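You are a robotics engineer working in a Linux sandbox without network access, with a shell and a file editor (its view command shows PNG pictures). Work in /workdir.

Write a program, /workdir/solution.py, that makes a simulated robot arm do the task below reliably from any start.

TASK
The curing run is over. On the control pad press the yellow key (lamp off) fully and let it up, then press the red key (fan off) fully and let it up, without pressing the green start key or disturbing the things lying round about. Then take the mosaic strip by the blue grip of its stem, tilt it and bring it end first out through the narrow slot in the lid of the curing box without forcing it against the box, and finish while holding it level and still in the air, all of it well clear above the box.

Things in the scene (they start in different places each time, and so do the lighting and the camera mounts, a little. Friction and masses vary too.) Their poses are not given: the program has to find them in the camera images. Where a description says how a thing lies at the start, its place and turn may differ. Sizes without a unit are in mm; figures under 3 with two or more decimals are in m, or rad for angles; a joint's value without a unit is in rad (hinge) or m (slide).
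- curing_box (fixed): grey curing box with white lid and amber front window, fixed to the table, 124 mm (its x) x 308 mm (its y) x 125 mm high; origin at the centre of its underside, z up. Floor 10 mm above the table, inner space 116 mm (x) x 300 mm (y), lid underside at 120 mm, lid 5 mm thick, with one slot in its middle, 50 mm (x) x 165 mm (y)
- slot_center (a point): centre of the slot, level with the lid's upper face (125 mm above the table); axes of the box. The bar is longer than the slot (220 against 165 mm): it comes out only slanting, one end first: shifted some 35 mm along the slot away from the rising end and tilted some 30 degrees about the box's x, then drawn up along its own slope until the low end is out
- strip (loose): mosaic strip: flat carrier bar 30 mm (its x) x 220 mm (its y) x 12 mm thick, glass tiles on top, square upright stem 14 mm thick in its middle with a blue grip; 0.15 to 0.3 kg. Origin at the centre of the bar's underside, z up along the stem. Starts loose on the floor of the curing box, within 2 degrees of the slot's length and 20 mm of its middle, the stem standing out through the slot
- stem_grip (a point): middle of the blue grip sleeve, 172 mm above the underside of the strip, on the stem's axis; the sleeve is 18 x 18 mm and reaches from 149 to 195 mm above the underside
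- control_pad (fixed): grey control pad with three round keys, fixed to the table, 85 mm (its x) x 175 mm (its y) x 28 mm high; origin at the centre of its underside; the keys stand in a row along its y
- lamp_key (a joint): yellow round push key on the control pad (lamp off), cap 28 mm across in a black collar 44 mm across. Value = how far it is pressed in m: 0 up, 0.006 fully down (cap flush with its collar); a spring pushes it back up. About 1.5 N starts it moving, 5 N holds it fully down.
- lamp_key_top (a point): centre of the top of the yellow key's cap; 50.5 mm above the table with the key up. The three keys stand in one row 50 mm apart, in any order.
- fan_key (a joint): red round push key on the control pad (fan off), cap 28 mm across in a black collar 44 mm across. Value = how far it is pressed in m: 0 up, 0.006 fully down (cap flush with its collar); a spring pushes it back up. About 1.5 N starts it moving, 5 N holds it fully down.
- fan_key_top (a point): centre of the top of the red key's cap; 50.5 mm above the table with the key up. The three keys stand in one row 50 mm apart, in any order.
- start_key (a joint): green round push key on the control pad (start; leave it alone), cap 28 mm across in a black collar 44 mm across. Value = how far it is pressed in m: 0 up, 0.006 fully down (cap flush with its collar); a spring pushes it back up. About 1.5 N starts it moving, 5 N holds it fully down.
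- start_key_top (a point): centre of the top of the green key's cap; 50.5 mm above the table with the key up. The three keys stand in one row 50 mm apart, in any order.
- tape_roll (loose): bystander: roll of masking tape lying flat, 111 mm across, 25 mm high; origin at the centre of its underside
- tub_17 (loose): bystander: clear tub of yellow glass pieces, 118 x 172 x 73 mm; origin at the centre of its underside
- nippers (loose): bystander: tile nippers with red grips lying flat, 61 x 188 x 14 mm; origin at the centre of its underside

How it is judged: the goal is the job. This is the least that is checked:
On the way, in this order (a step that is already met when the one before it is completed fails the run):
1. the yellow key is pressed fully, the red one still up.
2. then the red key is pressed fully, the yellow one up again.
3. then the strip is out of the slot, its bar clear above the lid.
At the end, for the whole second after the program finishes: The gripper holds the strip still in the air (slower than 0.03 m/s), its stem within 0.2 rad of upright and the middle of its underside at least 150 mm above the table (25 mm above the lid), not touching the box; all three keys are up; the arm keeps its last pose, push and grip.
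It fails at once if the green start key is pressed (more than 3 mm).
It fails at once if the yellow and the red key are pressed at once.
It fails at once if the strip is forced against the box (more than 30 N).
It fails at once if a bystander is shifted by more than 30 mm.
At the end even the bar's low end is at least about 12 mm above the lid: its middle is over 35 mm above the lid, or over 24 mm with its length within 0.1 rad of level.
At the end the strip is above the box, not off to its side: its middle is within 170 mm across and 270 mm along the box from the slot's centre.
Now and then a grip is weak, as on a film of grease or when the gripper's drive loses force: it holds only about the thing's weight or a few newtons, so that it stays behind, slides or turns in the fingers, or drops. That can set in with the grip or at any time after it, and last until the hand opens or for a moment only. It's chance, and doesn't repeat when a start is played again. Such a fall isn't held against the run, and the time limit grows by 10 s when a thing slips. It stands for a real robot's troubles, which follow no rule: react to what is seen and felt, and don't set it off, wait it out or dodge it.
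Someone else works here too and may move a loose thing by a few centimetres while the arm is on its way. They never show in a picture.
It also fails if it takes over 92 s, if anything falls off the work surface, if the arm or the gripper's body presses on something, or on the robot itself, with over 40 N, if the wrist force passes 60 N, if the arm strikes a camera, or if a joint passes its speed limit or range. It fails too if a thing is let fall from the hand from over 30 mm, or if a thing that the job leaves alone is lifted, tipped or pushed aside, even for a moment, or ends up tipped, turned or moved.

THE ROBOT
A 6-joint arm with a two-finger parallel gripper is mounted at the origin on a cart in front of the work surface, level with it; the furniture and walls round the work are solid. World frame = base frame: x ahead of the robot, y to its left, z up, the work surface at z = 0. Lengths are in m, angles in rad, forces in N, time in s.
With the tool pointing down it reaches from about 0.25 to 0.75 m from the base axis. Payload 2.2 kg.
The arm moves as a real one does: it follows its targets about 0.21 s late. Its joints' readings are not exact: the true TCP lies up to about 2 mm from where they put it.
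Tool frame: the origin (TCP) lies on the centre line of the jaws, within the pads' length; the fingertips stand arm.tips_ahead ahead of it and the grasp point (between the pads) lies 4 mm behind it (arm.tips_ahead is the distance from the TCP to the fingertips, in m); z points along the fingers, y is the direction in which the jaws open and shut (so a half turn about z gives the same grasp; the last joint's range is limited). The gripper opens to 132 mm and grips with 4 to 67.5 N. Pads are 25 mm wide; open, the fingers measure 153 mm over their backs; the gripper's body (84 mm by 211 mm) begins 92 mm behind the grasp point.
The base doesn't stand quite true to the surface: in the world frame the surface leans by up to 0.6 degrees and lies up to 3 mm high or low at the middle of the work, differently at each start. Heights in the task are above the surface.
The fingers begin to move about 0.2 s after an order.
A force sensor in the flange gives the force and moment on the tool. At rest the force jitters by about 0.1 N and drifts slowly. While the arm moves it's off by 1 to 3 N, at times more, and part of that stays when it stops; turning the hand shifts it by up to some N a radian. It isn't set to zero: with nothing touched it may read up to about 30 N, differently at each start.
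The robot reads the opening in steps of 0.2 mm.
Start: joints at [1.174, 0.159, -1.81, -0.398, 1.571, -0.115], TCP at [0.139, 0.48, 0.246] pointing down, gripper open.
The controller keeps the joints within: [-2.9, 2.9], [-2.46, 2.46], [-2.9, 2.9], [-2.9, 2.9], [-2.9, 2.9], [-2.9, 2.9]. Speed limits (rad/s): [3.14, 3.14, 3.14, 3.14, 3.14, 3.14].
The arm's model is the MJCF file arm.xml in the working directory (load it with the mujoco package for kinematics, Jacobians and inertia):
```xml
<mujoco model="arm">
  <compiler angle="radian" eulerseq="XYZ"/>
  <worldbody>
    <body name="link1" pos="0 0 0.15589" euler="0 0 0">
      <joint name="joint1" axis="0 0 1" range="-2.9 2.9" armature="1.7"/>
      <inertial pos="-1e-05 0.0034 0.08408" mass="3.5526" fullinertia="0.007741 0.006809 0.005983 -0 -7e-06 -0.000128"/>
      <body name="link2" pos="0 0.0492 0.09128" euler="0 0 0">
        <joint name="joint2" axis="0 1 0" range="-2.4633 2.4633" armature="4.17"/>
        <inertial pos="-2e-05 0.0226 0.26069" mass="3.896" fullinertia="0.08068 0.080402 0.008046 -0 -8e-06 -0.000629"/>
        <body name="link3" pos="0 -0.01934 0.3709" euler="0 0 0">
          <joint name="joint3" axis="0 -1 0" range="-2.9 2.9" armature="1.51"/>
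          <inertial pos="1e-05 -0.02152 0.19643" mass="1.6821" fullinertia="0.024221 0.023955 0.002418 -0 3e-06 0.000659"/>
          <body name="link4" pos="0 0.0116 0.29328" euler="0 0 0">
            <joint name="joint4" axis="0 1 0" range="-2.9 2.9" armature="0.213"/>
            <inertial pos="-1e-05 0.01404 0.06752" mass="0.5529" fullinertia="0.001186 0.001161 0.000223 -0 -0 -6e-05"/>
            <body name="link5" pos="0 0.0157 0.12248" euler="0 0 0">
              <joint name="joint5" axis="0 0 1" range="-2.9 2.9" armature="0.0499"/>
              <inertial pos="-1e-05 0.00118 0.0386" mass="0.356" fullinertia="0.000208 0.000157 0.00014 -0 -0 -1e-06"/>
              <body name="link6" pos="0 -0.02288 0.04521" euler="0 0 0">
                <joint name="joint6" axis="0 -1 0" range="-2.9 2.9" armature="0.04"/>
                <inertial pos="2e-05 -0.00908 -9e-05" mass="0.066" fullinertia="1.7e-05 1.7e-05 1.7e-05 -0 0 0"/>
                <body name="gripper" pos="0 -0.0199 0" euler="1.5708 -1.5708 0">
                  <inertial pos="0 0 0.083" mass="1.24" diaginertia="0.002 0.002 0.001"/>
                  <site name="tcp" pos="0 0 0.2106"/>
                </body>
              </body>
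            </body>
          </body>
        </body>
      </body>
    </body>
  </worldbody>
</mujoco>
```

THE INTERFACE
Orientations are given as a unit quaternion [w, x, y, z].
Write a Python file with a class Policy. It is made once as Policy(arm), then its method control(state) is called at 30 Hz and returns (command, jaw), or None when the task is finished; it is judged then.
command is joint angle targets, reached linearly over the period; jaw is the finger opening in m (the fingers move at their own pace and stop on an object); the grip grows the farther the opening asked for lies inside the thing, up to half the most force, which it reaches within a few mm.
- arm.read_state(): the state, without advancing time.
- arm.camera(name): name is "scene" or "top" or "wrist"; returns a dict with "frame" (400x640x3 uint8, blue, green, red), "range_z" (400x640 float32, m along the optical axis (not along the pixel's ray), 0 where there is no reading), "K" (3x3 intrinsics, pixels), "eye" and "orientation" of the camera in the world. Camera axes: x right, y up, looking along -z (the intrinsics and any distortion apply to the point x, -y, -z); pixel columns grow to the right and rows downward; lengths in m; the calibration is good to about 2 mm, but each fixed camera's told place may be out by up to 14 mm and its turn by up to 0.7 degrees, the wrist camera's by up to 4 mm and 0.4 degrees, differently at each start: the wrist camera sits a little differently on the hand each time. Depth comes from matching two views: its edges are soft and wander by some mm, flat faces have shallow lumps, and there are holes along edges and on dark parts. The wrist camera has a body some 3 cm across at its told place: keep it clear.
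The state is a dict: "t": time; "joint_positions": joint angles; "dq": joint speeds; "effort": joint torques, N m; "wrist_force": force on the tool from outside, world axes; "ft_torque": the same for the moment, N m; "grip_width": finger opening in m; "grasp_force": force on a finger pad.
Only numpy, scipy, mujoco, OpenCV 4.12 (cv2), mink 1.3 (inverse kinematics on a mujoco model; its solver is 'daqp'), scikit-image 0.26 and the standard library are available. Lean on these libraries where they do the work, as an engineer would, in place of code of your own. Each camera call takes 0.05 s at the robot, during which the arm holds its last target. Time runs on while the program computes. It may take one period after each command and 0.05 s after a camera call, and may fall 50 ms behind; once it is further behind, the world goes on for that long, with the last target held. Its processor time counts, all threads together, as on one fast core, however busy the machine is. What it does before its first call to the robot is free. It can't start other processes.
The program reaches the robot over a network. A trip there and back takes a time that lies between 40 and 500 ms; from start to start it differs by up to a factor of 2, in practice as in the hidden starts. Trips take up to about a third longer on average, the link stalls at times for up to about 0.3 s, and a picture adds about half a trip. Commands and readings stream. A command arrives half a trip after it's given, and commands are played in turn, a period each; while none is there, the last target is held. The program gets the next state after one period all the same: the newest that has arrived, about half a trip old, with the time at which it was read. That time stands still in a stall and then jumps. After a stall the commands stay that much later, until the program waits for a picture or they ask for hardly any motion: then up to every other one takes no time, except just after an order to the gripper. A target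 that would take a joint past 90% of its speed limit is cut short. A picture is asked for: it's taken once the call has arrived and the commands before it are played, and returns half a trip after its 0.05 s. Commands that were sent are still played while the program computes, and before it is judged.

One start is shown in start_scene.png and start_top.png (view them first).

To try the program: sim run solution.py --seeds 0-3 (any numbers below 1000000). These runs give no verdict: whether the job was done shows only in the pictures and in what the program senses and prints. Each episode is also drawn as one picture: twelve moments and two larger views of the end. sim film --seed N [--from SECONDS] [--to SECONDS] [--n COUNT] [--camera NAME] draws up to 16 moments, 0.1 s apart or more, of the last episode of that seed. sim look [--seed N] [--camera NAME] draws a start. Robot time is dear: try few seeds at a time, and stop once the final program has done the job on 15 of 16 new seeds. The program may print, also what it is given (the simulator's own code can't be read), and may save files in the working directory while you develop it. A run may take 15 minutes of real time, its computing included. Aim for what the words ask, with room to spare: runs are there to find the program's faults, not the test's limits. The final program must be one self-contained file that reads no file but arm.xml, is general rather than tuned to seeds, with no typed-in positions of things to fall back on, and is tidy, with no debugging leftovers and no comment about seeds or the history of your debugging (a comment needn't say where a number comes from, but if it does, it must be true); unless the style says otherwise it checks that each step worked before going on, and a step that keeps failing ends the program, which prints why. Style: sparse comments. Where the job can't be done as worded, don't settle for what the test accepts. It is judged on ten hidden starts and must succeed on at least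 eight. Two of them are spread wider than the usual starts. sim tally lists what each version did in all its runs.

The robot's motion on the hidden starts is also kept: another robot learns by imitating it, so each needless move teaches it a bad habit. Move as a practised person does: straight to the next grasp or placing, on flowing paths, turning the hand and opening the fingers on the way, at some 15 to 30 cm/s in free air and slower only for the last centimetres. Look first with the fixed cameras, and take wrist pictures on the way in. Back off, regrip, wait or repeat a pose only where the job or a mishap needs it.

View /workdir/start_scene.png

View /workdir/start_top.png

```bash
cd /workdir; ls -la; cat arm.xml; sim --help; sim run --help; nproc; python -V
```

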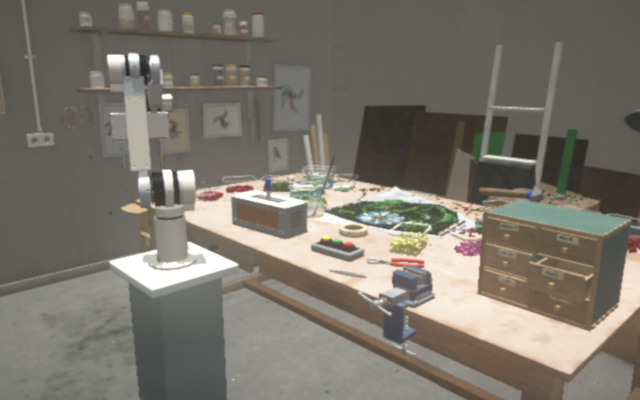

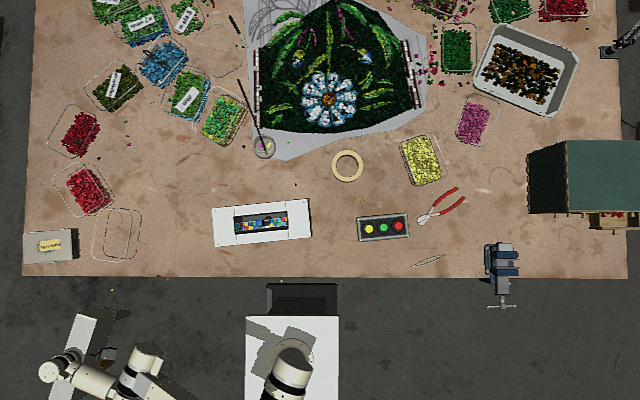

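```text
total 792
drwxr-xr-x  3 agent agent   4096 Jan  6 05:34 .
drwxr-xr-x 23 root  root    4096 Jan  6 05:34 ..
-rw-r--r--  1 agent agent   2059 Jan  1  1970 arm.xml
drwxr-xr-x  2 agent agent   4096 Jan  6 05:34 pics
-rw-r--r--  1 agent agent 283345 Jan  1  1970 start_scene.png
-rw-r--r--  1 agent agent 507041 Jan  1  1970 start_top.png
<mujoco model="arm">
  <compiler angle="radian" eulerseq="XYZ"/>
  <worldbody>
    <body name="link1" pos="0 0 0.15589" euler="0 0 0">
      <joint name="joint1" axis="0 0 1" range="-2.9 2.9" armature="1.7"/>
      <inertial pos="-1e-05 0.0034 0.08408" mass="3.5526" fullinertia="0.007741 0.006809 0.005983 -0 -7e-06 -0.000128"/>
      <body name="link2" pos="0 0.0492 0.09128" euler="0 0 0">
        <joint name="joint2" axis="0 1 0" range="-2.4633 2.4633" armature="4.17"/>
        <inertial pos="-2e-05 0.0226 0.26069" mass="3.896" fullinertia="0.08068 0.080402 0.008046 -0 -8e-06 -0.000629"/>
        <body name="link3" pos="0 -0.01934 0.3709" euler="0 0 0">
          <joint name="joint3" axis="0 -1 0" range="-2.9 2.9" armature="1.51"/>
          <inertial pos="1e-05 -0.02152 0.19643" mass="1.6821" fullinertia="0.024221 0.023955 0.002418 -0 3e-06 0.000659"/>
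          <body name="link4" pos="0 0.0116 0.29328" euler="0 0 0">
            <joint name="joint4" axis="0 1 0" range="-2.9 2.9" armature="0.213"/>
            <inertial pos="-1e-05 0.01404 0.06752" mass="0.5529" fullinertia="0.001186 0.001161 0.000223 -0 -0 -6e-05"/>
            <body name="link5" pos="0 0.0157 0.12248" euler="0 0 0">
              <joint name="joint5" axis="0 0 1" range="-2.9 2.9" armature="0.0499"/>
              <inertial pos="-1e-05 0.00118 0.0386" mass="0.356" fullinertia="0.000208 0.000157 0.00014 -0 -0 -1e-06"/>
              <body name="link6" pos="0 -0.02288 0.04521" euler="0 0 0">
                <joint name="joint6" axis="0 -1 0" range="-2.9 2.9" armature="0.04"/>
                <inertial pos="2e-05 -0.00908 -9e-05" mass="0.066" fullinertia="1.7e-05 1.7e-05 1.7e-05 -0 0 0"/>
                <body name="gripper" pos="0 -0.0199 0" euler="1.5708 -1.5708 0">
                  <inertial pos="0 0 0.083" mass="1.24" diaginertia="0.002 0.002 0.001"/>
                  <site name="tcp" pos="0 0 0.2106"/>
                </body>
              </body>
            </body>
          </body>
        </body>
      </body>
    </body>
  </worldbody>
</mujoco>usage: sim [-h] {run,look,film,tally} ...

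positional arguments:
  {run,look,film,tally}

options:
  -h, --help            show this help message and exit
usage: sim run [-h] [--seeds SEEDS] [--film] program

positional arguments:
  program

options:
  -h, --help     show this help message and exit
  --seeds SEEDS
  --film
4
Python 3.13.15
```

```bash
cd /workdir; mkdir -p data; cat > probe.py <<'E'
import numpy as np, pickle, time, os
class Policy:
    def __init__(s, arm):
        s.arm=arm
        print([a for a in dir(arm) if not a.startswith('_')], arm.tips_ahead)
        st=arm.read_state(); print(st)
        d={n:arm.camera(n) for n in ('top','scene','wrist')}
        d['st']=arm.read_state(); print(d['st']['t'])
        for n in ('top','scene','wrist'): print(n,{k:v for k,v in d[n].items() if k not in('frame','range_z')})
        pickle.dump(d,open('data/start_%d.pkl'%len([f for f in os.listdir('data') if f.startswith('start')]),'wb'))
    def control(s,state):
        return None
E
sim run probe.py --seeds 0-5; ls data pics; sim look --help; sim film --help
```

```text
seed 0: ran (1.66 s)
  peaks (forces smoothed over 0.04 s; joint_speed as a share of its limit): {'wrist_N': 0.18, 'joint_speed': 0.0}
  printed:
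    ['IKError', 'camera', 'read_state', 'tips_ahead'] 0.008
    {'t': 0.0, 'joint_positions': array([ 1.17438842,  0.15945588, -1.81057624, -0.39712189,  1.57080071,
           -0.11463432]), 'dq': array([ 1.20336616e-03, -5.56897645e-04, -1.71407805e-03,  3.71320958e-04,
           -1.36690884e-03,  7.17934849e-05]), 'effort': array([ 8.72942056e-03, -2.29423000e+01,  1.64180167e+01, -3.01233536e+00,
           -7.62607623e-03,  1.32475876e-02]), 'wrist_force': array([  9.60571731,  18.27968944, -30.60683703]), 'ft_torque': array([ 0.46748374, -0.5814102 , -0.19995627]), 'grasp_force': 0.0, 'grip_width': 0.132406}
    0.3417
    top {'K': array([[417.90475893,   0.        , 322.22898782],
           [  0.        , 417.90475893, 198.53972432],
           [  0.        ,   0.        ,   1.        ]]), 'eye': array([ 0.48635545, -0.10011337,  1.44550366]), 'orientation': array([-0.70568572, -0.02251057,  0.01927195,  0.70790503])}
    scene {'K': array([[508.94651166,   0.        , 323.19157285],
           [  0.        , 508.94651166, 199.68879255],
           [  0.        ,   0.        ,   1.        ]]), 'eye': array([-0.73872637, -1.50888216,  0.56088488]), 'orientation': array([ 0.72056265,  0.58596962, -0.21612902, -0.30119315])}
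    wrist {'K': array([[389.8757368 ,   0.        , 318.59886538],
           [  0.        , 389.8757368 , 198.70648056],
           [  0.        ,   0.        ,   1.        ]]), 'eye': array([0.17823514, 0.54166951, 0.4361447 ]), 'orientation': array([ 0.98381031, -0.11115384,  0.01511567, -0.13976272])}
seed 1: ran (1.68 s)
  peaks (forces smoothed over 0.04 s; joint_speed as a share of its limit): {'wrist_N': 0.18, 'joint_speed': 0.0}
  printed:
    ['IKError', 'camera', 'read_state', 'tips_ahead'] 0.008
    {'t': 0.0, 'joint_positions': array([ 1.17441375,  0.15946373, -1.81059945, -0.39713894,  1.57080909,
           -0.11459207]), 'dq': array([-1.75674021e-04,  3.77883139e-04, -1.22117902e-03,  4.87836693e-05,
            1.78458628e-03,  1.56002341e-03]), 'effort': array([-1.06270323e-01, -2.27600581e+01,  1.64808047e+01, -3.01965842e+00,
            2.17956006e-02,  3.07064689e-02]), 'wrist_force': array([  2.67172847, -17.55668082,  -7.89589759]), 'ft_torque': array([-0.19590708,  0.06118694, -0.19413128]), 'grasp_force': 0.0, 'grip_width': 0.132406}
    0.3583
    top {'K': array([[417.90475893,   0.        , 322.22898782],
           [  0.        , 417.90475893, 198.53972432],
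           [  0.        ,   0.        ,   1.        ]]), 'eye': array([ 0.48784402, -0.09895454,  1.43233671]), 'orientation': array([-0.70029473, -0.00903509,  0.01014962,  0.71372449])}
    scene {'K': array([[508.94651166,   0.        , 323.19157285],
           [  0.        , 508.94651166, 199.68879255],
           [  0.        ,   0.        ,   1.        ]]), 'eye': array([-0.71450351, -1.48470831,  0.57188356]), 'orientation': array([ 0.72817768,  0.57912332, -0.22369265, -0.29040498])}
    wrist {'K': array([[389.8757368 ,   0.        , 318.59886538],
           [  0.        , 389.8757368 , 198.70648056],
           [  0.        ,   0.        ,   1.        ]]), 'eye': array([0.17822969, 0.54166985, 0.43614807]), 'orientation': array([ 0.98381141, -0.11115   ,  0.01511589, -0.13975801])}
seed 2: ran (1.63 s)
  peaks (forces smoothed over 0.04 s; joint_speed as a share of its limit): {'wrist_N': 0.02, 'joint_speed': 0.0}
  printed:
    ['IKError', 'camera', 'read_state', 'tips_ahead'] 0.008
    {'t': 0.0, 'joint_positions': array([ 1.17442386,  0.15947266, -1.81063316, -0.39712894,  1.57078737,
           -0.11457939]), 'dq': array([-0.00048735, -0.0009705 ,  0.00136011,  0.00104466,  0.00099286,
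           -0.0013496 ]), 'effort': array([ 3.43068564e-02, -2.30656373e+01,  1.17561160e+01, -3.00769236e+00,
           -2.36090538e-03, -2.37113555e-02]), 'wrist_force': array([ -0.71982626,  -6.58320679, -26.30058857]), 'ft_torque': array([ 0.20330437,  0.36934259, -0.09722779]), 'grasp_force': 0.0, 'grip_width': 0.132406}
    0.3167
    top {'K': array([[417.90475893,   0.        , 322.22898782],
           [  0.        , 417.90475893, 198.53972432],
           [  0.        ,   0.        ,   1.        ]]), 'eye': array([ 0.46668727, -0.12128365,  1.46892909]), 'orientation': array([-0.69567589, -0.02658485,  0.01755272,  0.71764909])}
    scene {'K': array([[508.94651166,   0.        , 323.19157285],
           [  0.        , 508.94651166, 199.68879255],
           [  0.        ,   0.        ,   1.        ]]), 'eye': array([-0.74704038, -1.50347883,  0.55388364]), 'orientation': array([ 0.72603067,  0.58217116, -0.22736938, -0.28680896])}
    wrist {'K': array([[389.8757368 ,   0.        , 318.59886538],
           [  0.        , 389.8757368 , 198.70648056],
           [  0.        ,   0.        ,   1.        ]]), 'eye': array([0.17823417, 0.5416627 , 0.43612173]), 'orientation': array([ 0.98380796, -0.11117337,  0.01512032, -0.13976323])}
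seed 3: ran (1.63 s)
  peaks (forces smoothed over 0.04 s; joint_speed as a share of its limit): {'wrist_N': 0.02, 'joint_speed': 0.0}
  printed:
    ['IKError', 'camera', 'read_state', 'tips_ahead'] 0.008
    {'t': 0.0, 'joint_positions': array([ 1.17439716,  0.15946929, -1.81064889, -0.39713175,  1.57081901,
           -0.11460062]), 'dq': array([-7.15727182e-04,  6.88689561e-04,  3.20656024e-05,  1.27304198e-03,
           -1.73624423e-04, -8.54009723e-04]), 'effort': array([ 1.48996304e-01, -2.30976845e+01,  1.17507455e+01, -2.97109030e+00,
            2.64811781e-02, -4.52438153e-03]), 'wrist_force': array([8.66767505, 0.06833979, 1.01100749]), 'ft_torque': array([ 0.00395291, -0.11425869, -0.05931114]), 'grasp_force': 0.0, 'grip_width': 0.132406}
    0.3167
    top {'K': array([[417.90475893,   0.        , 322.22898782],
           [  0.        , 417.90475893, 198.53972432],
           [  0.        ,   0.        ,   1.        ]]), 'eye': array([ 0.46908378, -0.11522468,  1.45983712]), 'orientation': array([-0.70251788, -0.01915728,  0.01828821,  0.71117309])}
    scene {'K': array([[508.94651166,   0.        , 323.19157285],
           [  0.        , 508.94651166, 199.68879255],
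           [  0.        ,   0.        ,   1.        ]]), 'eye': array([-0.73946623, -1.48772637,  0.55214796]), 'orientation': array([ 0.73280886,  0.57841288, -0.23606201, -0.26963761])}
    wrist {'K': array([[389.8757368 ,   0.        , 318.59886538],
           [  0.        , 389.8757368 , 198.70648056],
           [  0.        ,   0.        ,   1.        ]]), 'eye': array([0.17824   , 0.54166031, 0.43612297]), 'orientation': array([ 0.9838072 , -0.11117334,  0.01511754, -0.13976888])}
seed 4: ran (1.64 s)
  peaks (forces smoothed over 0.04 s; joint_speed as a share of its limit): {'wrist_N': 0.02, 'joint_speed': 0.0}
  printed:
    ['IKError', 'camera', 'read_state', 'tips_ahead'] 0.008
    {'t': 0.0, 'joint_positions': array([ 1.17441418,  0.1594643 , -1.81063995, -0.39711977,  1.57081056,
           -0.11460157]), 'dq': array([-0.00033939,  0.00059288, -0.00072078, -0.00042733, -0.00089441,
            0.00013983]), 'effort': array([-7.30207905e-02, -2.28093596e+01,  1.18013881e+01, -3.00993871e+00,
           -3.71562649e-02, -1.80465339e-02]), 'wrist_force': array([-21.68891813,  -1.90788901,  -6.50661405]), 'ft_torque': array([ 0.01385787,  0.68283151, -0.23771892]), 'grasp_force': 0.0, 'grip_width': 0.132406}
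    0.325
    top {'K': array([[417.90475893,   0.        , 322.22898782],
           [  0.        , 417.90475893, 198.53972432],
           [  0.        ,   0.        ,   1.        ]]), 'eye': array([ 0.48819394, -0.10017741,  1.42836751]), 'orientation': array([-0.69329058, -0.01677882,  0.0226965 ,  0.72010521])}
    scene {'K': array([[508.94651166,   0.        , 323.19157285],
           [  0.        , 508.94651166, 199.68879255],
           [  0.        ,   0.        ,   1.        ]]), 'eye': array([-0.7247515 , -1.47667293,  0.6024684 ]), 'orientation': array([ 0.73613721,  0.56937023, -0.2233683 , -0.28987265])}
    wrist {'K': array([[389.8757368 ,   0.        , 318.59886538],
           [  0.        , 389.8757368 , 198.70648056],
           [  0.        ,   0.        ,   1.        ]]), 'eye': array([0.17822851, 0.54166187, 0.43612626]), 'orientation': array([ 0.983809  , -0.11116925,  0.01512025, -0.13975919])}
seed 5: ran (1.69 s)
  peaks (forces smoothed over 0.04 s; joint_speed as a share of its limit): {'wrist_N': 0.02, 'joint_speed': 0.0}
  printed:
    ['IKError', 'camera', 'read_state', 'tips_ahead'] 0.008
    {'t': 0.0, 'joint_positions': array([ 1.1744121 ,  0.15945656, -1.81064243, -0.39715454,  1.57081227,
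           -0.11462154]), 'dq': array([ 7.42645459e-04,  2.25795671e-03, -8.71459429e-04, -1.89554948e-03,
            4.68803763e-04, -5.39594610e-05]), 'effort': array([-6.35107147e-04, -1.58567766e+01,  1.17125952e+01, -2.97958969e+00,
           -4.42333298e-02,  1.53925332e-02]), 'wrist_force': array([  4.10707134, -21.47294663,  -4.22606914]), 'ft_torque': array([-1.26607152, -0.41739207,  0.88465868]), 'grasp_force': 0.0, 'grip_width': 0.132406}
    0.3667
    top {'K': array([[417.90475893,   0.        , 322.22898782],
           [  0.        , 417.90475893, 198.53972432],
           [  0.        ,   0.        ,   1.        ]]), 'eye': array([ 0.45702048, -0.11647811,  1.45651522]), 'orientation': array([-0.69762563, -0.02626523,  0.02259135,  0.71562437])}
    scene {'K': array([[508.94651166,   0.        , 323.19157285],
           [  0.        , 508.94651166, 199.68879255],
           [  0.        ,   0.        ,   1.        ]]), 'eye': array([-0.7280029 , -1.47781082,  0.55132671]), 'orientation': array([ 0.72213817,  0.58527768, -0.22397634, -0.29291825])}
    wrist {'K': array([[389.8757368 ,   0.        , 318.59886538],
           [  0.        , 389.8757368 , 198.70648056],
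           [  0.        ,   0.        ,   1.        ]]), 'eye': array([0.17823236, 0.5416633 , 0.43612095]), 'orientation': array([ 0.98380807, -0.11117417,  0.01512123, -0.13976171])}
6 run
data:
start_0.pkl
start_1.pkl
start_2.pkl
start_3.pkl
start_4.pkl
start_5.pkl

pics:
usage: sim look [-h] [--seed SEED] [--camera CAMERA]

options:
  -h, --help       show this help message and exit
  --seed SEED
  --camera CAMERA
usage: sim film [-h] [--seed SEED] [--from START] [--to STOP] [--n N]
                [--camera CAMERA]

options:
  -h, --help       show this help message and exit
  --seed SEED
  --from START
  --to STOP
  --n N
  --camera CAMERA
```

```bash
cd /workdir; cat > v.py <<'E'
import pickle,cv2,numpy as np
D=[pickle.load(open(f'data/start_{i}.pkl','rb')) for i in range(6)]
cv2.imwrite('pics/tops.png',np.vstack([np.hstack([D[2*r+c]['top']['frame'] for c in range(2)]) for r in range(3)]))
def dep(d,lo,hi):
    z=d['range_z']; im=cv2.applyColorMap(np.clip((z-lo)/(hi-lo)*255,0,255).astype('u1'),cv2.COLORMAP_TURBO); im[z==0]=0; return im
d=D[0]
a=cv2.resize(d['top']['frame'][130:300,180:500],None,fx=4,fy=4,interpolation=cv2.INTER_NEAREST)
b=cv2.resize(dep(d['top'],1.2,1.5)[130:300,180:500],None,fx=4,fy=4,interpolation=cv2.INTER_NEAREST)
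cv2.imwrite('pics/z.png',np.vstack([a,b]))
cv2.imwrite('pics/w.png',np.vstack([np.hstack([d['wrist']['frame'],dep(d['wrist'],0,1)]),np.hstack([d['scene']['frame'],dep(d['scene'],1,3)])]))
E
python v.py
```

View /workdir/pics/tops.png

View /workdir/pics/z.png

View /workdir/pics/w.png

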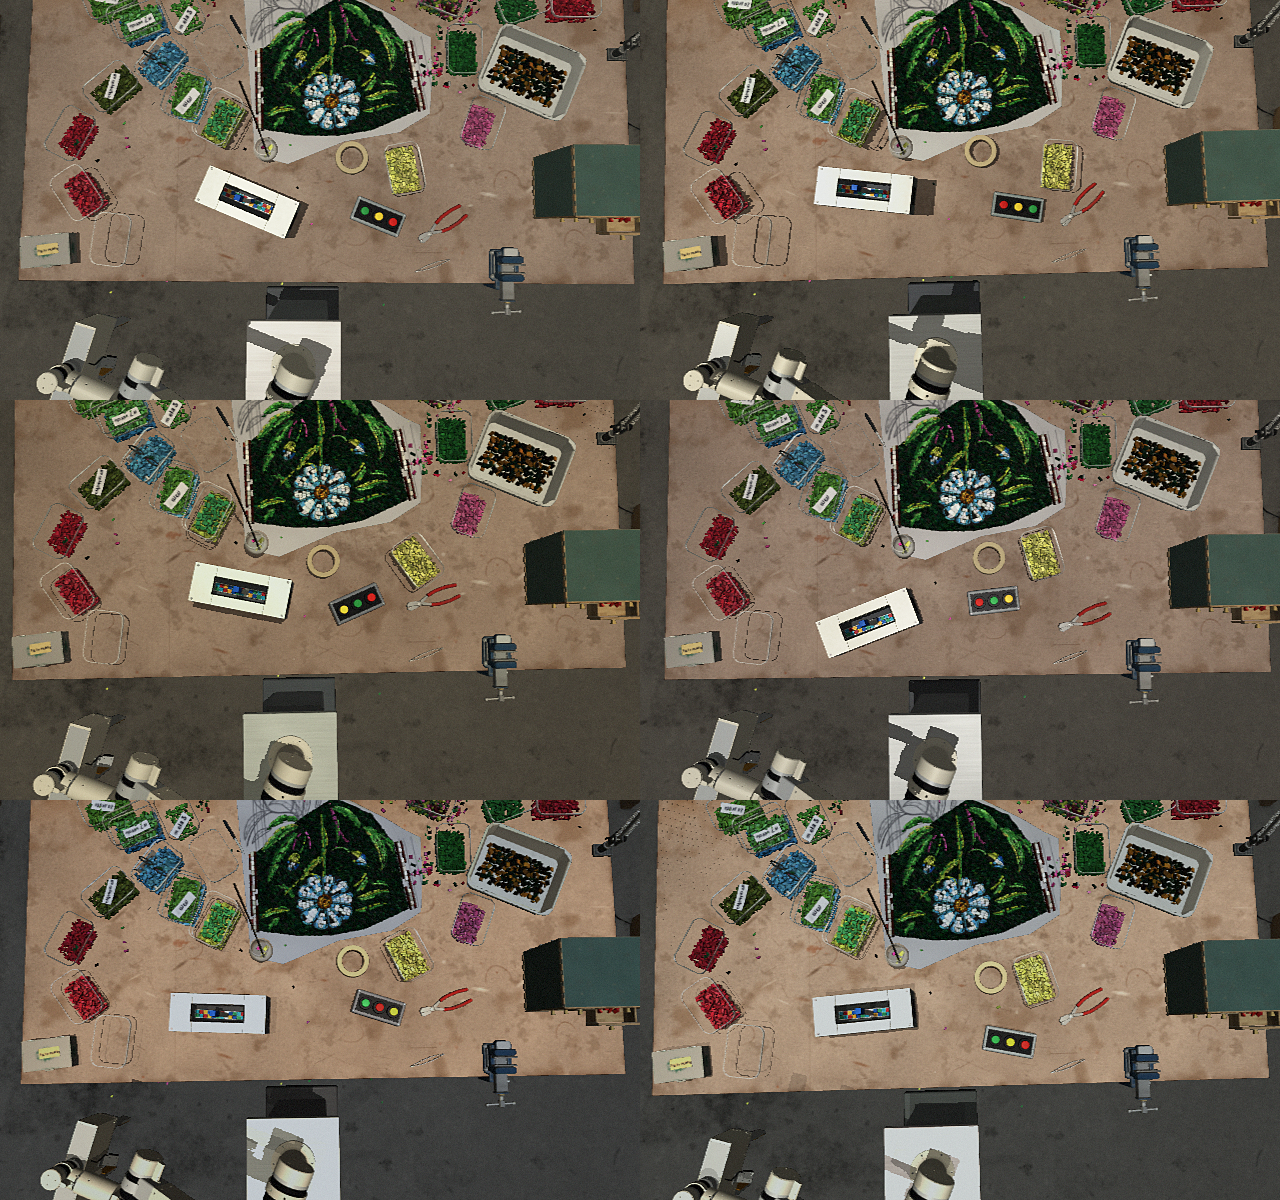

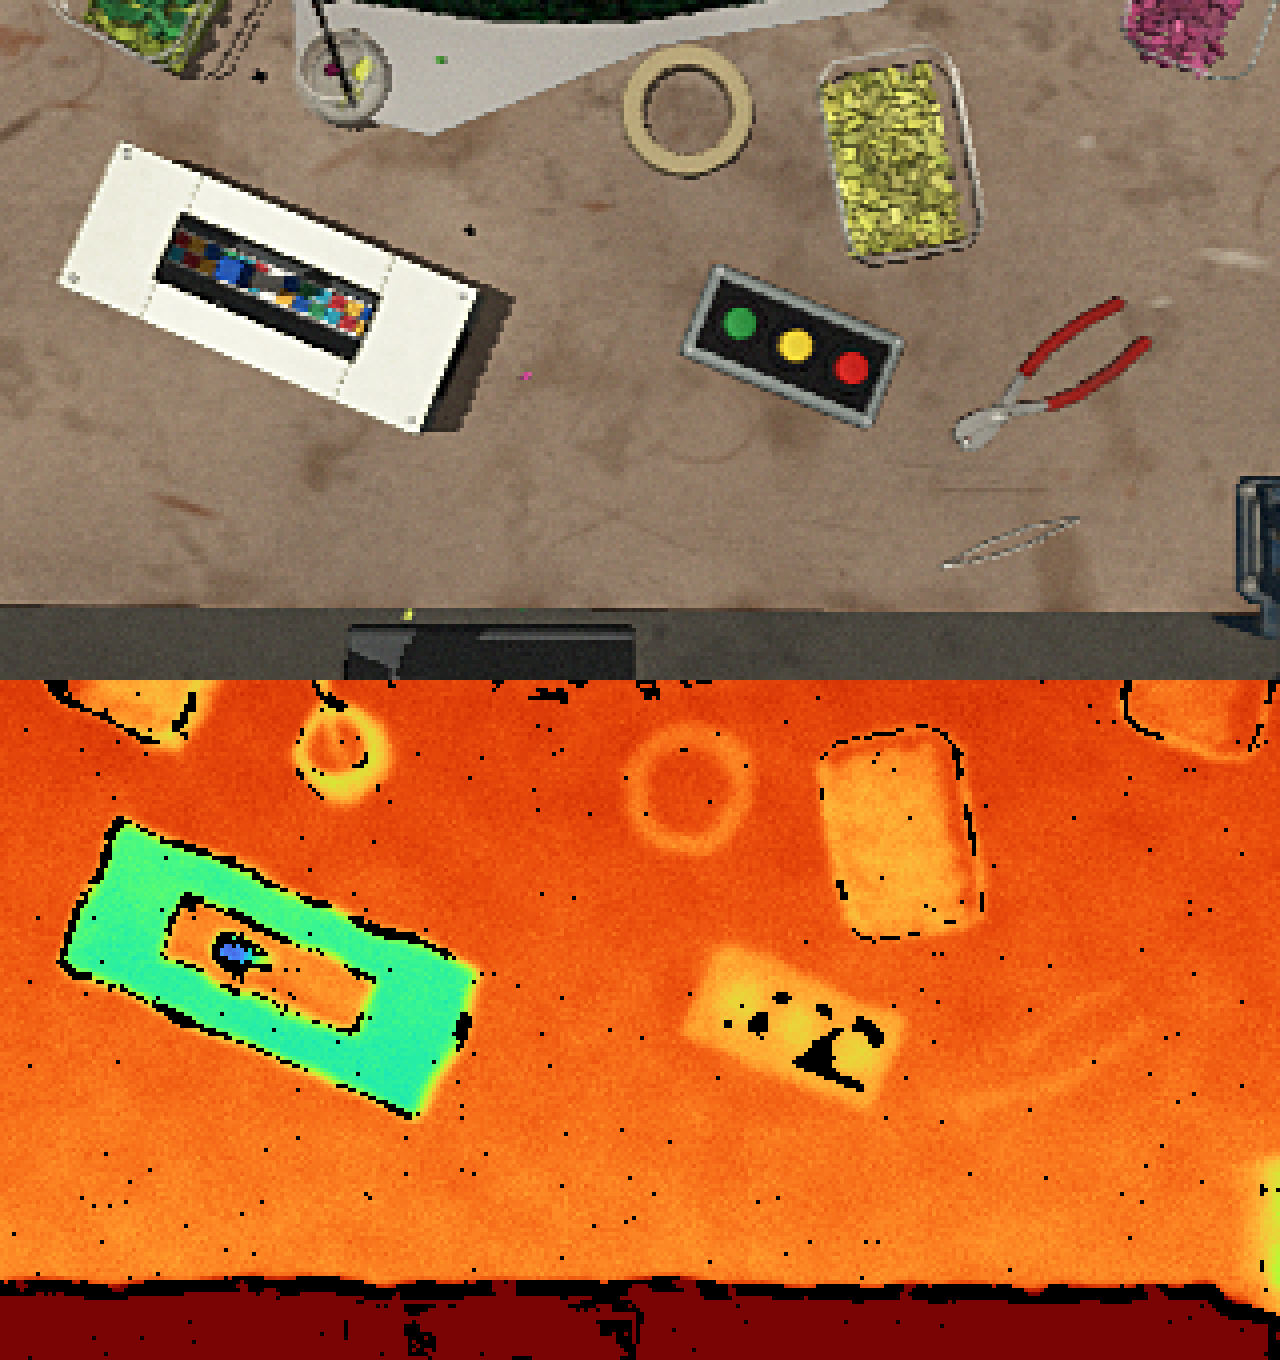

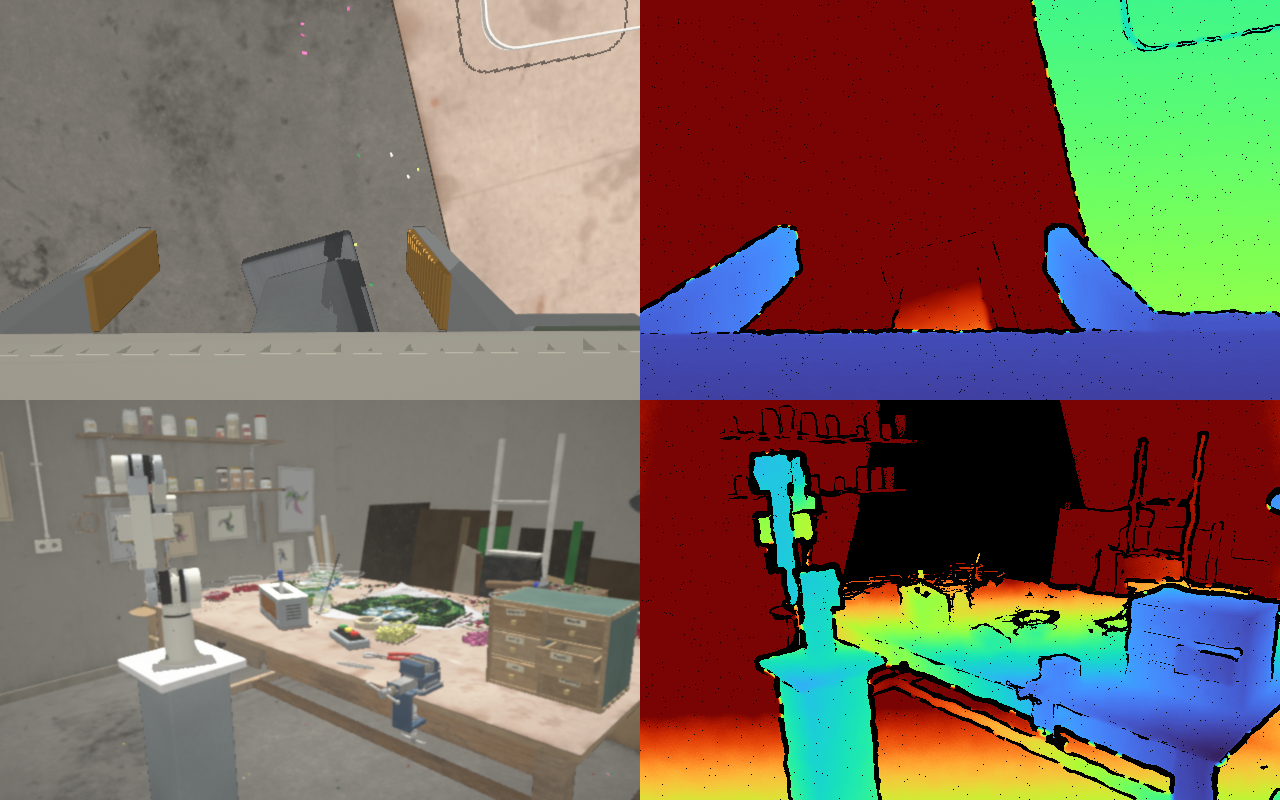

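```bash
cd /workdir; cat > geo.py <<'E'
import numpy as np
from scipy.interpolate import BSpline
from scipy.optimize import minimize
def rect(y0,y1,z0,z1): return np.array([(y0+y1)/2,(z0+z1)/2]),np.array([(y1-y0)/2,(z1-z0)/2])
def sd(p,r):
    q=np.abs(p-r[0])-r[1]; return np.linalg.norm(np.maximum(q,0),axis=-1)+np.minimum(q.max(-1),0)
def cor(r): return r[0]+r[1]*np.array([[1,1],[1,-1],[-1,1],[-1,-1]])
S=[rect(-110,110,0,15),rect(-7,7,0,149),rect(-9,9,149,195)]
B=[rect(82.5,154,120,125),rect(-154,-82.5,120,125),rect(150,154,0,125),rect(-154,-150,0,125)]
def clear(P):
    c,s=np.cos(np.radians(P[:,2])),np.sin(np.radians(P[:,2])); R=np.array([[c,-s],[s,c]]).transpose(2,0,1)
    pts=np.einsum('nij,kj->nki',R,np.vstack([cor(r) for r in S]))+P[:,None,:2]
    b=np.einsum('nji,nkj->nki',R,np.vstack([cor(r) for r in B])[None]-P[:,None,:2])
    return np.min([sd(pts,r).min(1) for r in B]+[sd(b,r).min(1) for r in S],0),pts[...,1].min(1)-10
def path(C,n=200):
    k=3;t=np.r_[[0]*k,np.linspace(0,1,len(C)-k+1),[1]*k]; return BSpline(t,np.array(C,float),k)(np.linspace(0,1,n))
if __name__=='__main__':
  for C in ([[0,10,0],[0,28,0],[-20,55,14],[-36,88,33],[-10,112,35],[28,140,35],[38,178,30],[15,190,10],[0,190,0]],
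   [[0,10,0],[0,30,0],[-24,55,15],[-35,90,33],[-5,116,34],[32,142,34],[36,182,28],[10,190,8],[0,190,0]]):
    P=path(C); c,f=clear(P); print(c.min())
    for p,a,b in list(zip(P,c,f))[::8]:
        th=np.radians(p[2]);print(p.round(),round(a,1),round(b,1),'hand',(p[:2]+168*np.array([-np.sin(th),np.cos(th)])).round())
E
python geo.py
cat > k.py <<'E'
import pickle,numpy as np,mujoco,cv2
from scipy.spatial.transform import Rotation as Ro
m=mujoco.MjModel.from_xml_path('arm.xml');d=mujoco.MjData(m)
ims=[]
for i in range(6):
    D=pickle.load(open(f'data/start_{i}.pkl','rb'));d.qpos[:]=D['st']['joint_positions'];mujoco.mj_kinematics(m,d)
    p,R=d.site_xpos[0],d.site_xmat[0].reshape(3,3);w=D['wrist'];Rc=Ro.from_quat(w['orientation'],scalar_first=True).as_matrix()
    if i==0: print(p,R,R.T@(w['eye']-p),R.T@Rc,sep='\n')
    K=w['K'];v,u=np.mgrid[:400,:640];z=w['range_z']
    P=(np.dstack([(u-K[0,2])/K[0,0]*z,-(v-K[1,2])/K[0,0]*z,-z])@Rc.T+w['eye']-p)@R
    h=cv2.cvtColor(w['frame'],cv2.COLOR_BGR2HSV)
    pad=(h[...,0]>10)&(h[...,0]<25)&(h[...,1]>120)&(z>0)&(z<.25)
    for s in(-1,1):
        Q=P[pad&(P[...,1]*s>0)];print(i,s,(np.percentile(Q,[2,50,98],axis=0)*1000).round(1).T.tolist())
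    ims.append(cv2.resize(w['frame'][210:345,60:480],None,fx=2,fy=2))
cv2.imwrite('pics/w.png',np.vstack([np.hstack(ims[2*r:2*r+2]) for r in range(3)]))
E
python k.py
```

View /workdir/pics/w.png

```text
8.987706306282572
[ 0. 10.  0.] 40.0 0.0 hand [  0. 178.]
[-2. 22.  1.] 38.2 10.1 hand [ -5. 190.]
[-6. 33.  4.] 33.6 15.5 hand [-18. 201.]
[-11.  43.   8.] 27.9 17.5 hand [-35. 210.]
[-17.  52.  13.] 22.6 17.8 hand [-55. 216.]
[-22.  61.  18.] 11.9 17.7 hand [-73. 221.]
[-26.  69.  22.] 9.7 17.9 hand [-90. 225.]
[-29.  77.  26.] 12.4 18.7 hand [-103.  228.]
[-29.  84.  29.] 17.5 20.5 hand [-112.  231.]
[-28.  91.  32.] 21.0 23.4 hand [-116.  234.]
[-24.  98.  33.] 26.0 27.4 hand [-116.  238.]
[-18. 104.  34.] 32.3 32.1 hand [-112.  243.]
[-11. 110.  35.] 33.7 37.6 hand [-107.  248.]
[ -4. 116.  35.] 33.1 43.5 hand [-99. 254.]
[  5. 123.  35.] 32.5 49.9 hand [-92. 261.]
[ 12. 130.  35.] 31.2 57.0 hand [-83. 268.]
[ 20. 137.  34.] 28.7 64.9 hand [-75. 276.]
[ 26. 145.  34.] 24.5 73.7 hand [-68. 284.]
[ 30. 153.  33.] 18.1 83.6 hand [-61. 294.]
[ 32. 162.  31.] 12.9 94.6 hand [-55. 305.]
[ 32. 169.  29.] 11.9 106.9 hand [-48. 317.]
[ 30. 176.  25.] 13.4 120.6 hand [-40. 329.]
[ 25. 182.  19.] 21.0 135.7 hand [-31. 341.]
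[ 18. 187.  13.] 36.5 151.5 hand [-20. 350.]
[  9. 189.   6.] 52.2 167.2 hand [ -9. 356.]
10.281381328178533
[ 0. 10.  0.] 40.0 0.0 hand [  0. 178.]
[-2. 23.  1.] 37.8 11.0 hand [ -5. 191.]
[-7. 35.  4.] 32.6 16.2 hand [-19. 202.]
[-13.  44.   9.] 26.3 17.8 hand [-38. 210.]
[-19.  53.  14.] 20.6 17.6 hand [-58. 217.]
[-24.  62.  18.] 11.5 17.4 hand [-77. 221.]
[-28.  70.  23.] 10.7 18.1 hand [-92. 225.]
[-29.  79.  26.] 13.5 19.6 hand [-104.  229.]
[-29.  86.  29.] 18.1 22.2 hand [-111.  233.]
[-26.  94.  32.] 22.4 26.0 hand [-114.  237.]
[-21. 100.  33.] 28.3 30.8 hand [-112.  242.]
[-15. 107.  33.] 33.3 36.2 hand [-107.  247.]
[ -7. 113.  34.] 32.4 42.1 hand [-101.  253.]
[  1. 120.  34.] 31.8 48.2 hand [-93. 259.]
[  9. 126.  34.] 31.1 54.6 hand [-85. 265.]
[ 17. 133.  34.] 29.6 61.5 hand [-77. 272.]
[ 23. 140.  33.] 26.6 69.3 hand [-69. 280.]
[ 28. 148.  33.] 21.5 78.3 hand [-62. 289.]
[ 32. 156.  32.] 15.0 88.7 hand [-56. 299.]
[ 33. 165.  30.] 12.0 100.2 hand [-51. 311.]
[ 31. 172.  27.] 12.9 112.8 hand [-45. 322.]
[ 28. 179.  23.] 14.3 126.4 hand [-37. 334.]
[ 22. 184.  18.] 25.9 140.9 hand [-29. 344.]
[ 14. 187.  12.] 40.5 155.5 hand [-19. 352.]
[  7. 189.   5.] 54.3 169.3 hand [ -9. 357.]
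[0.13887256 0.47984778 0.24561115]
[[ 2.78101125e-01  9.60551443e-01 -8.30118821e-04]
 [ 9.60549441e-01 -2.78102254e-01 -1.97678291e-03]
 [-2.12965959e-03 -2.47624618e-04 -9.99997702e-01]]
[ 0.06992384  0.02056984 -0.190688  ]
[[-2.72304247e-04  9.75305987e-01  2.20857775e-01]
 [ 9.99998722e-01  6.13534084e-04 -1.47642331e-03]
 [-1.57546827e-03  2.20857090e-01 -9.75304908e-01]]
0 -1 [[-16.8, -0.6, 9.7], [-70.5, -64.5, -63.5], [-55.3, -35.3, 4.0]]
0 1 [[-16.1, 0.3, 9.7], [67.0, 67.8, 70.9], [-54.9, -37.5, 7.7]]
1 -1 [[-16.1, -0.8, 9.4], [-69.7, -64.9, -64.0], [-53.1, -32.8, 5.9]]
1 1 [[-20.1, -0.7, 9.3], [66.5, 67.3, 72.9], [-53.9, -36.5, 9.0]]
2 -1 [[-15.7, 0.4, 10.5], [-73.1, -68.0, -67.0], [-55.1, -34.8, 3.8]]
2 1 [[-14.8, 1.3, 10.9], [62.8, 63.7, 66.9], [-55.4, -38.0, 7.9]]
3 -1 [[-12.7, 1.8, 11.9], [-70.6, -65.7, -64.7], [-55.6, -35.6, 2.9]]
3 1 [[-15.6, 2.2, 12.0], [66.2, 67.0, 70.3], [-55.5, -36.8, 6.3]]
4 -1 [[-8.9, 5.4, 15.1], [-69.2, -64.9, -63.9], [-52.1, -31.1, 7.1]]
4 1 [[-10.6, 5.6, 14.9], [66.8, 67.6, 70.6], [-52.7, -33.6, 11.5]]
5 -1 [[-11.2, 2.4, 12.5], [-68.9, -65.9, -65.0], [-50.7, -29.6, 8.5]]
5 1 [[-11.1, 3.7, 12.9], [65.7, 66.7, 69.4], [-50.9, -32.9, 9.7]]
```

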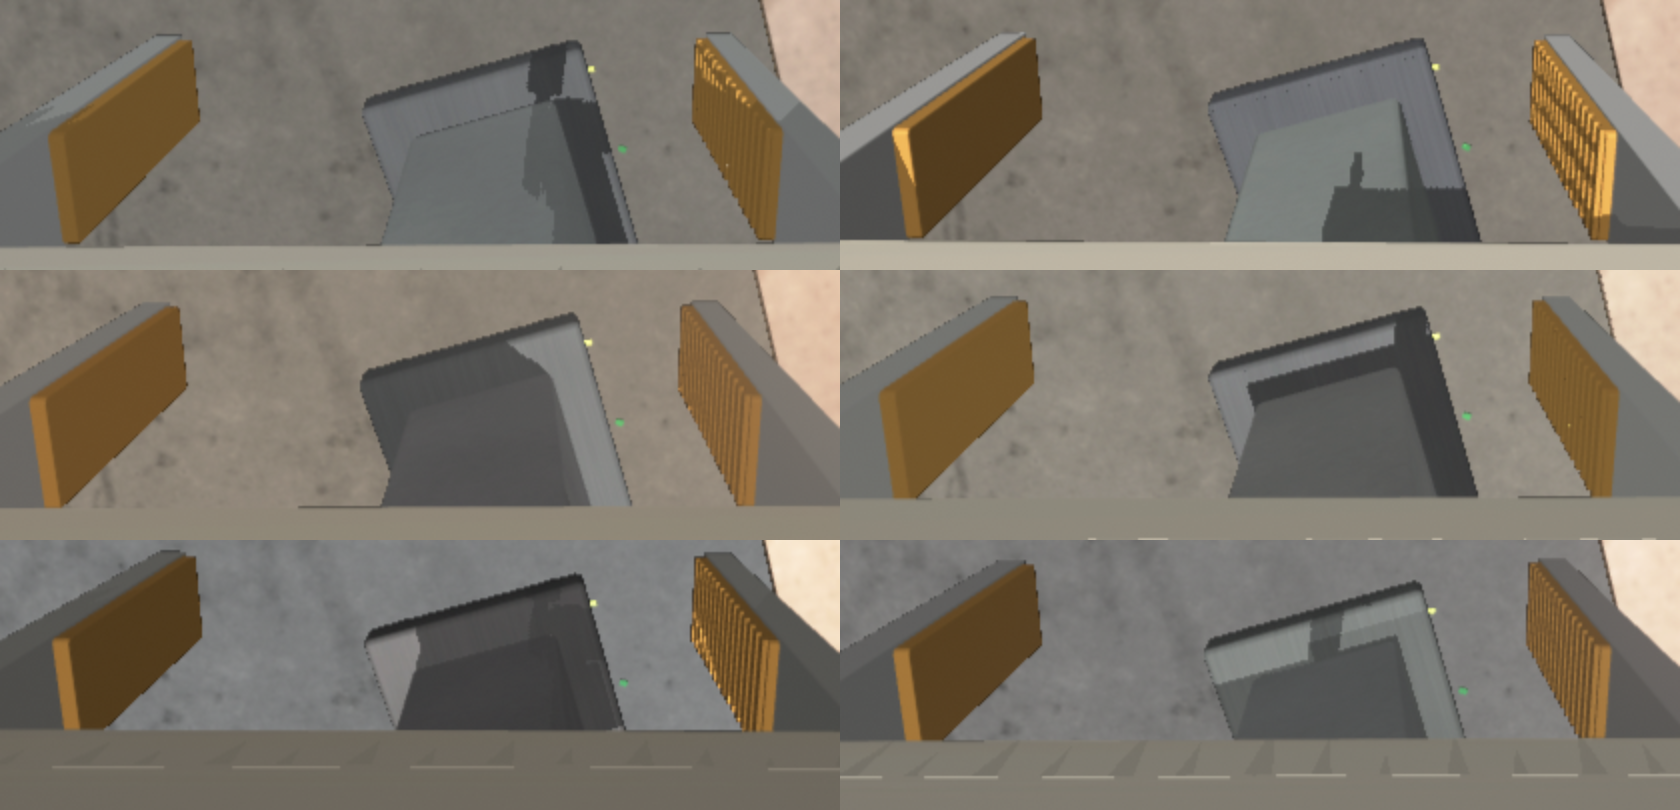

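```bash
cd /workdir; cat > geo2.py <<'E'
from geo import *
C0=np.array([[0,10,0],[0,30,0],[-24,55,15],[-35,90,33],[-5,116,34],[32,142,34],[36,182,28],[10,190,8],[0,195,0]],float)
def mk(x):
    C=C0.copy();C[2:-1]=x.reshape(-1,3);return C
def cost(x):
    C=mk(x);P=path(C,150);c,f=clear(P);th=np.radians(P[:,2])
    H=P[:,:2]+168*np.c_[-np.sin(th),np.cos(th)]
    f=f[12:]
    return np.log(np.exp(-c/1.5).sum()+np.exp(-(f+5)/1.5).sum())*1.5+0.02*np.linalg.norm(np.diff(H,axis=0),axis=1).sum()+.2*np.maximum(P[:,2].max()-34,0)+0.15*(np.diff(H,2,axis=0)**2).sum()+.3*(np.diff(P[:,2],2)**2).sum()+.3*max(0,P[:,1].max()-196)
r=minimize(cost,C0[2:-1].ravel(),method='BFGS');C=mk(r.x).round();print(C.tolist())
P=path(C);c,f=clear(P);print(c.min())
for p,a,b in list(zip(P,c,f))[::8]:
    th=np.radians(p[2]);print(p.round(),round(a,1),round(b,1),'hand',(p[:2]+168*np.array([-np.sin(th),np.cos(th)])).round())
E
python geo2.py; python -c "
import mink,inspect;print(inspect.signature(mink.solve_ik));print(inspect.signature(mink.FrameTask.__init__))"
```

```text
[[0.0, 10.0, 0.0], [0.0, 30.0, 0.0], [-17.0, 43.0, 9.0], [-45.0, 82.0, 36.0], [31.0, 140.0, 32.0], [47.0, 168.0, 36.0], [64.0, 184.0, 30.0], [23.0, 184.0, 11.0], [0.0, 195.0, 0.0]]
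13.418093199029158
[ 0. 10.  0.] 40.0 0.0 hand [  0. 178.]
[-1. 22.  1.] 38.4 10.9 hand [ -4. 190.]
[-5. 31.  3.] 34.4 15.9 hand [-13. 199.]
[-10.  39.   6.] 28.7 16.6 hand [-28. 206.]
[-16.  45.  11.] 22.6 15.1 hand [-47. 210.]
[-23.  53.  16.] 17.2 13.0 hand [-68. 214.]
[-28.  61.  21.] 13.9 11.9 hand [-88. 218.]
[-31.  71.  26.] 13.9 12.8 hand [-104.  222.]
[-29.  82.  30.] 17.7 16.9 hand [-113.  227.]
[-22.  94.  32.] 26.9 24.8 hand [-112.  236.]
[-11. 106.  33.] 35.7 35.6 hand [-103.  246.]
[  3. 119.  34.] 33.2 47.8 hand [-90. 259.]
[ 16. 130.  33.] 30.5 59.8 hand [-77. 271.]
[ 27. 141.  33.] 28.0 70.0 hand [-66. 281.]
[ 35. 149.  34.] 26.0 78.1 hand [-59. 289.]
[ 40. 157.  34.] 26.7 84.8 hand [-54. 296.]
[ 45. 163.  34.] 28.9 90.7 hand [-50. 301.]
[ 49. 168.  34.] 31.9 96.4 hand [-46. 307.]
[ 52. 173.  33.] 34.7 102.4 hand [-40. 313.]
[ 54. 177.  32.] 35.9 109.0 hand [-34. 320.]
[ 54. 180.  29.] 35.8 116.4 hand [-28. 327.]
[ 49. 182.  25.] 33.5 125.2 hand [-22. 334.]
[ 41. 183.  20.] 28.8 135.9 hand [-17. 341.]
[ 29. 186.  14.] 34.6 149.3 hand [-11. 349.]
[ 14. 189.   7.] 51.5 166.5 hand [ -6. 356.]
(configuration: mink.configuration.Configuration, tasks: Sequence[mink.tasks.task.BaseTask], dt: float, solver: str, damping: float = 1e-12, safety_break: bool = False, limits: Optional[Sequence[mink.limits.limit.Limit]] = None, constraints: Optional[Sequence[mink.tasks.task.Task]] = None, **kwargs) -> numpy.ndarray
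(self, frame_name: 'str | int', frame_type: 'str', position_cost: 'npt.ArrayLike', orientation_cost: 'npt.ArrayLike', gain: 'float' = 1.0, lm_damping: 'float' = 0.0)
```

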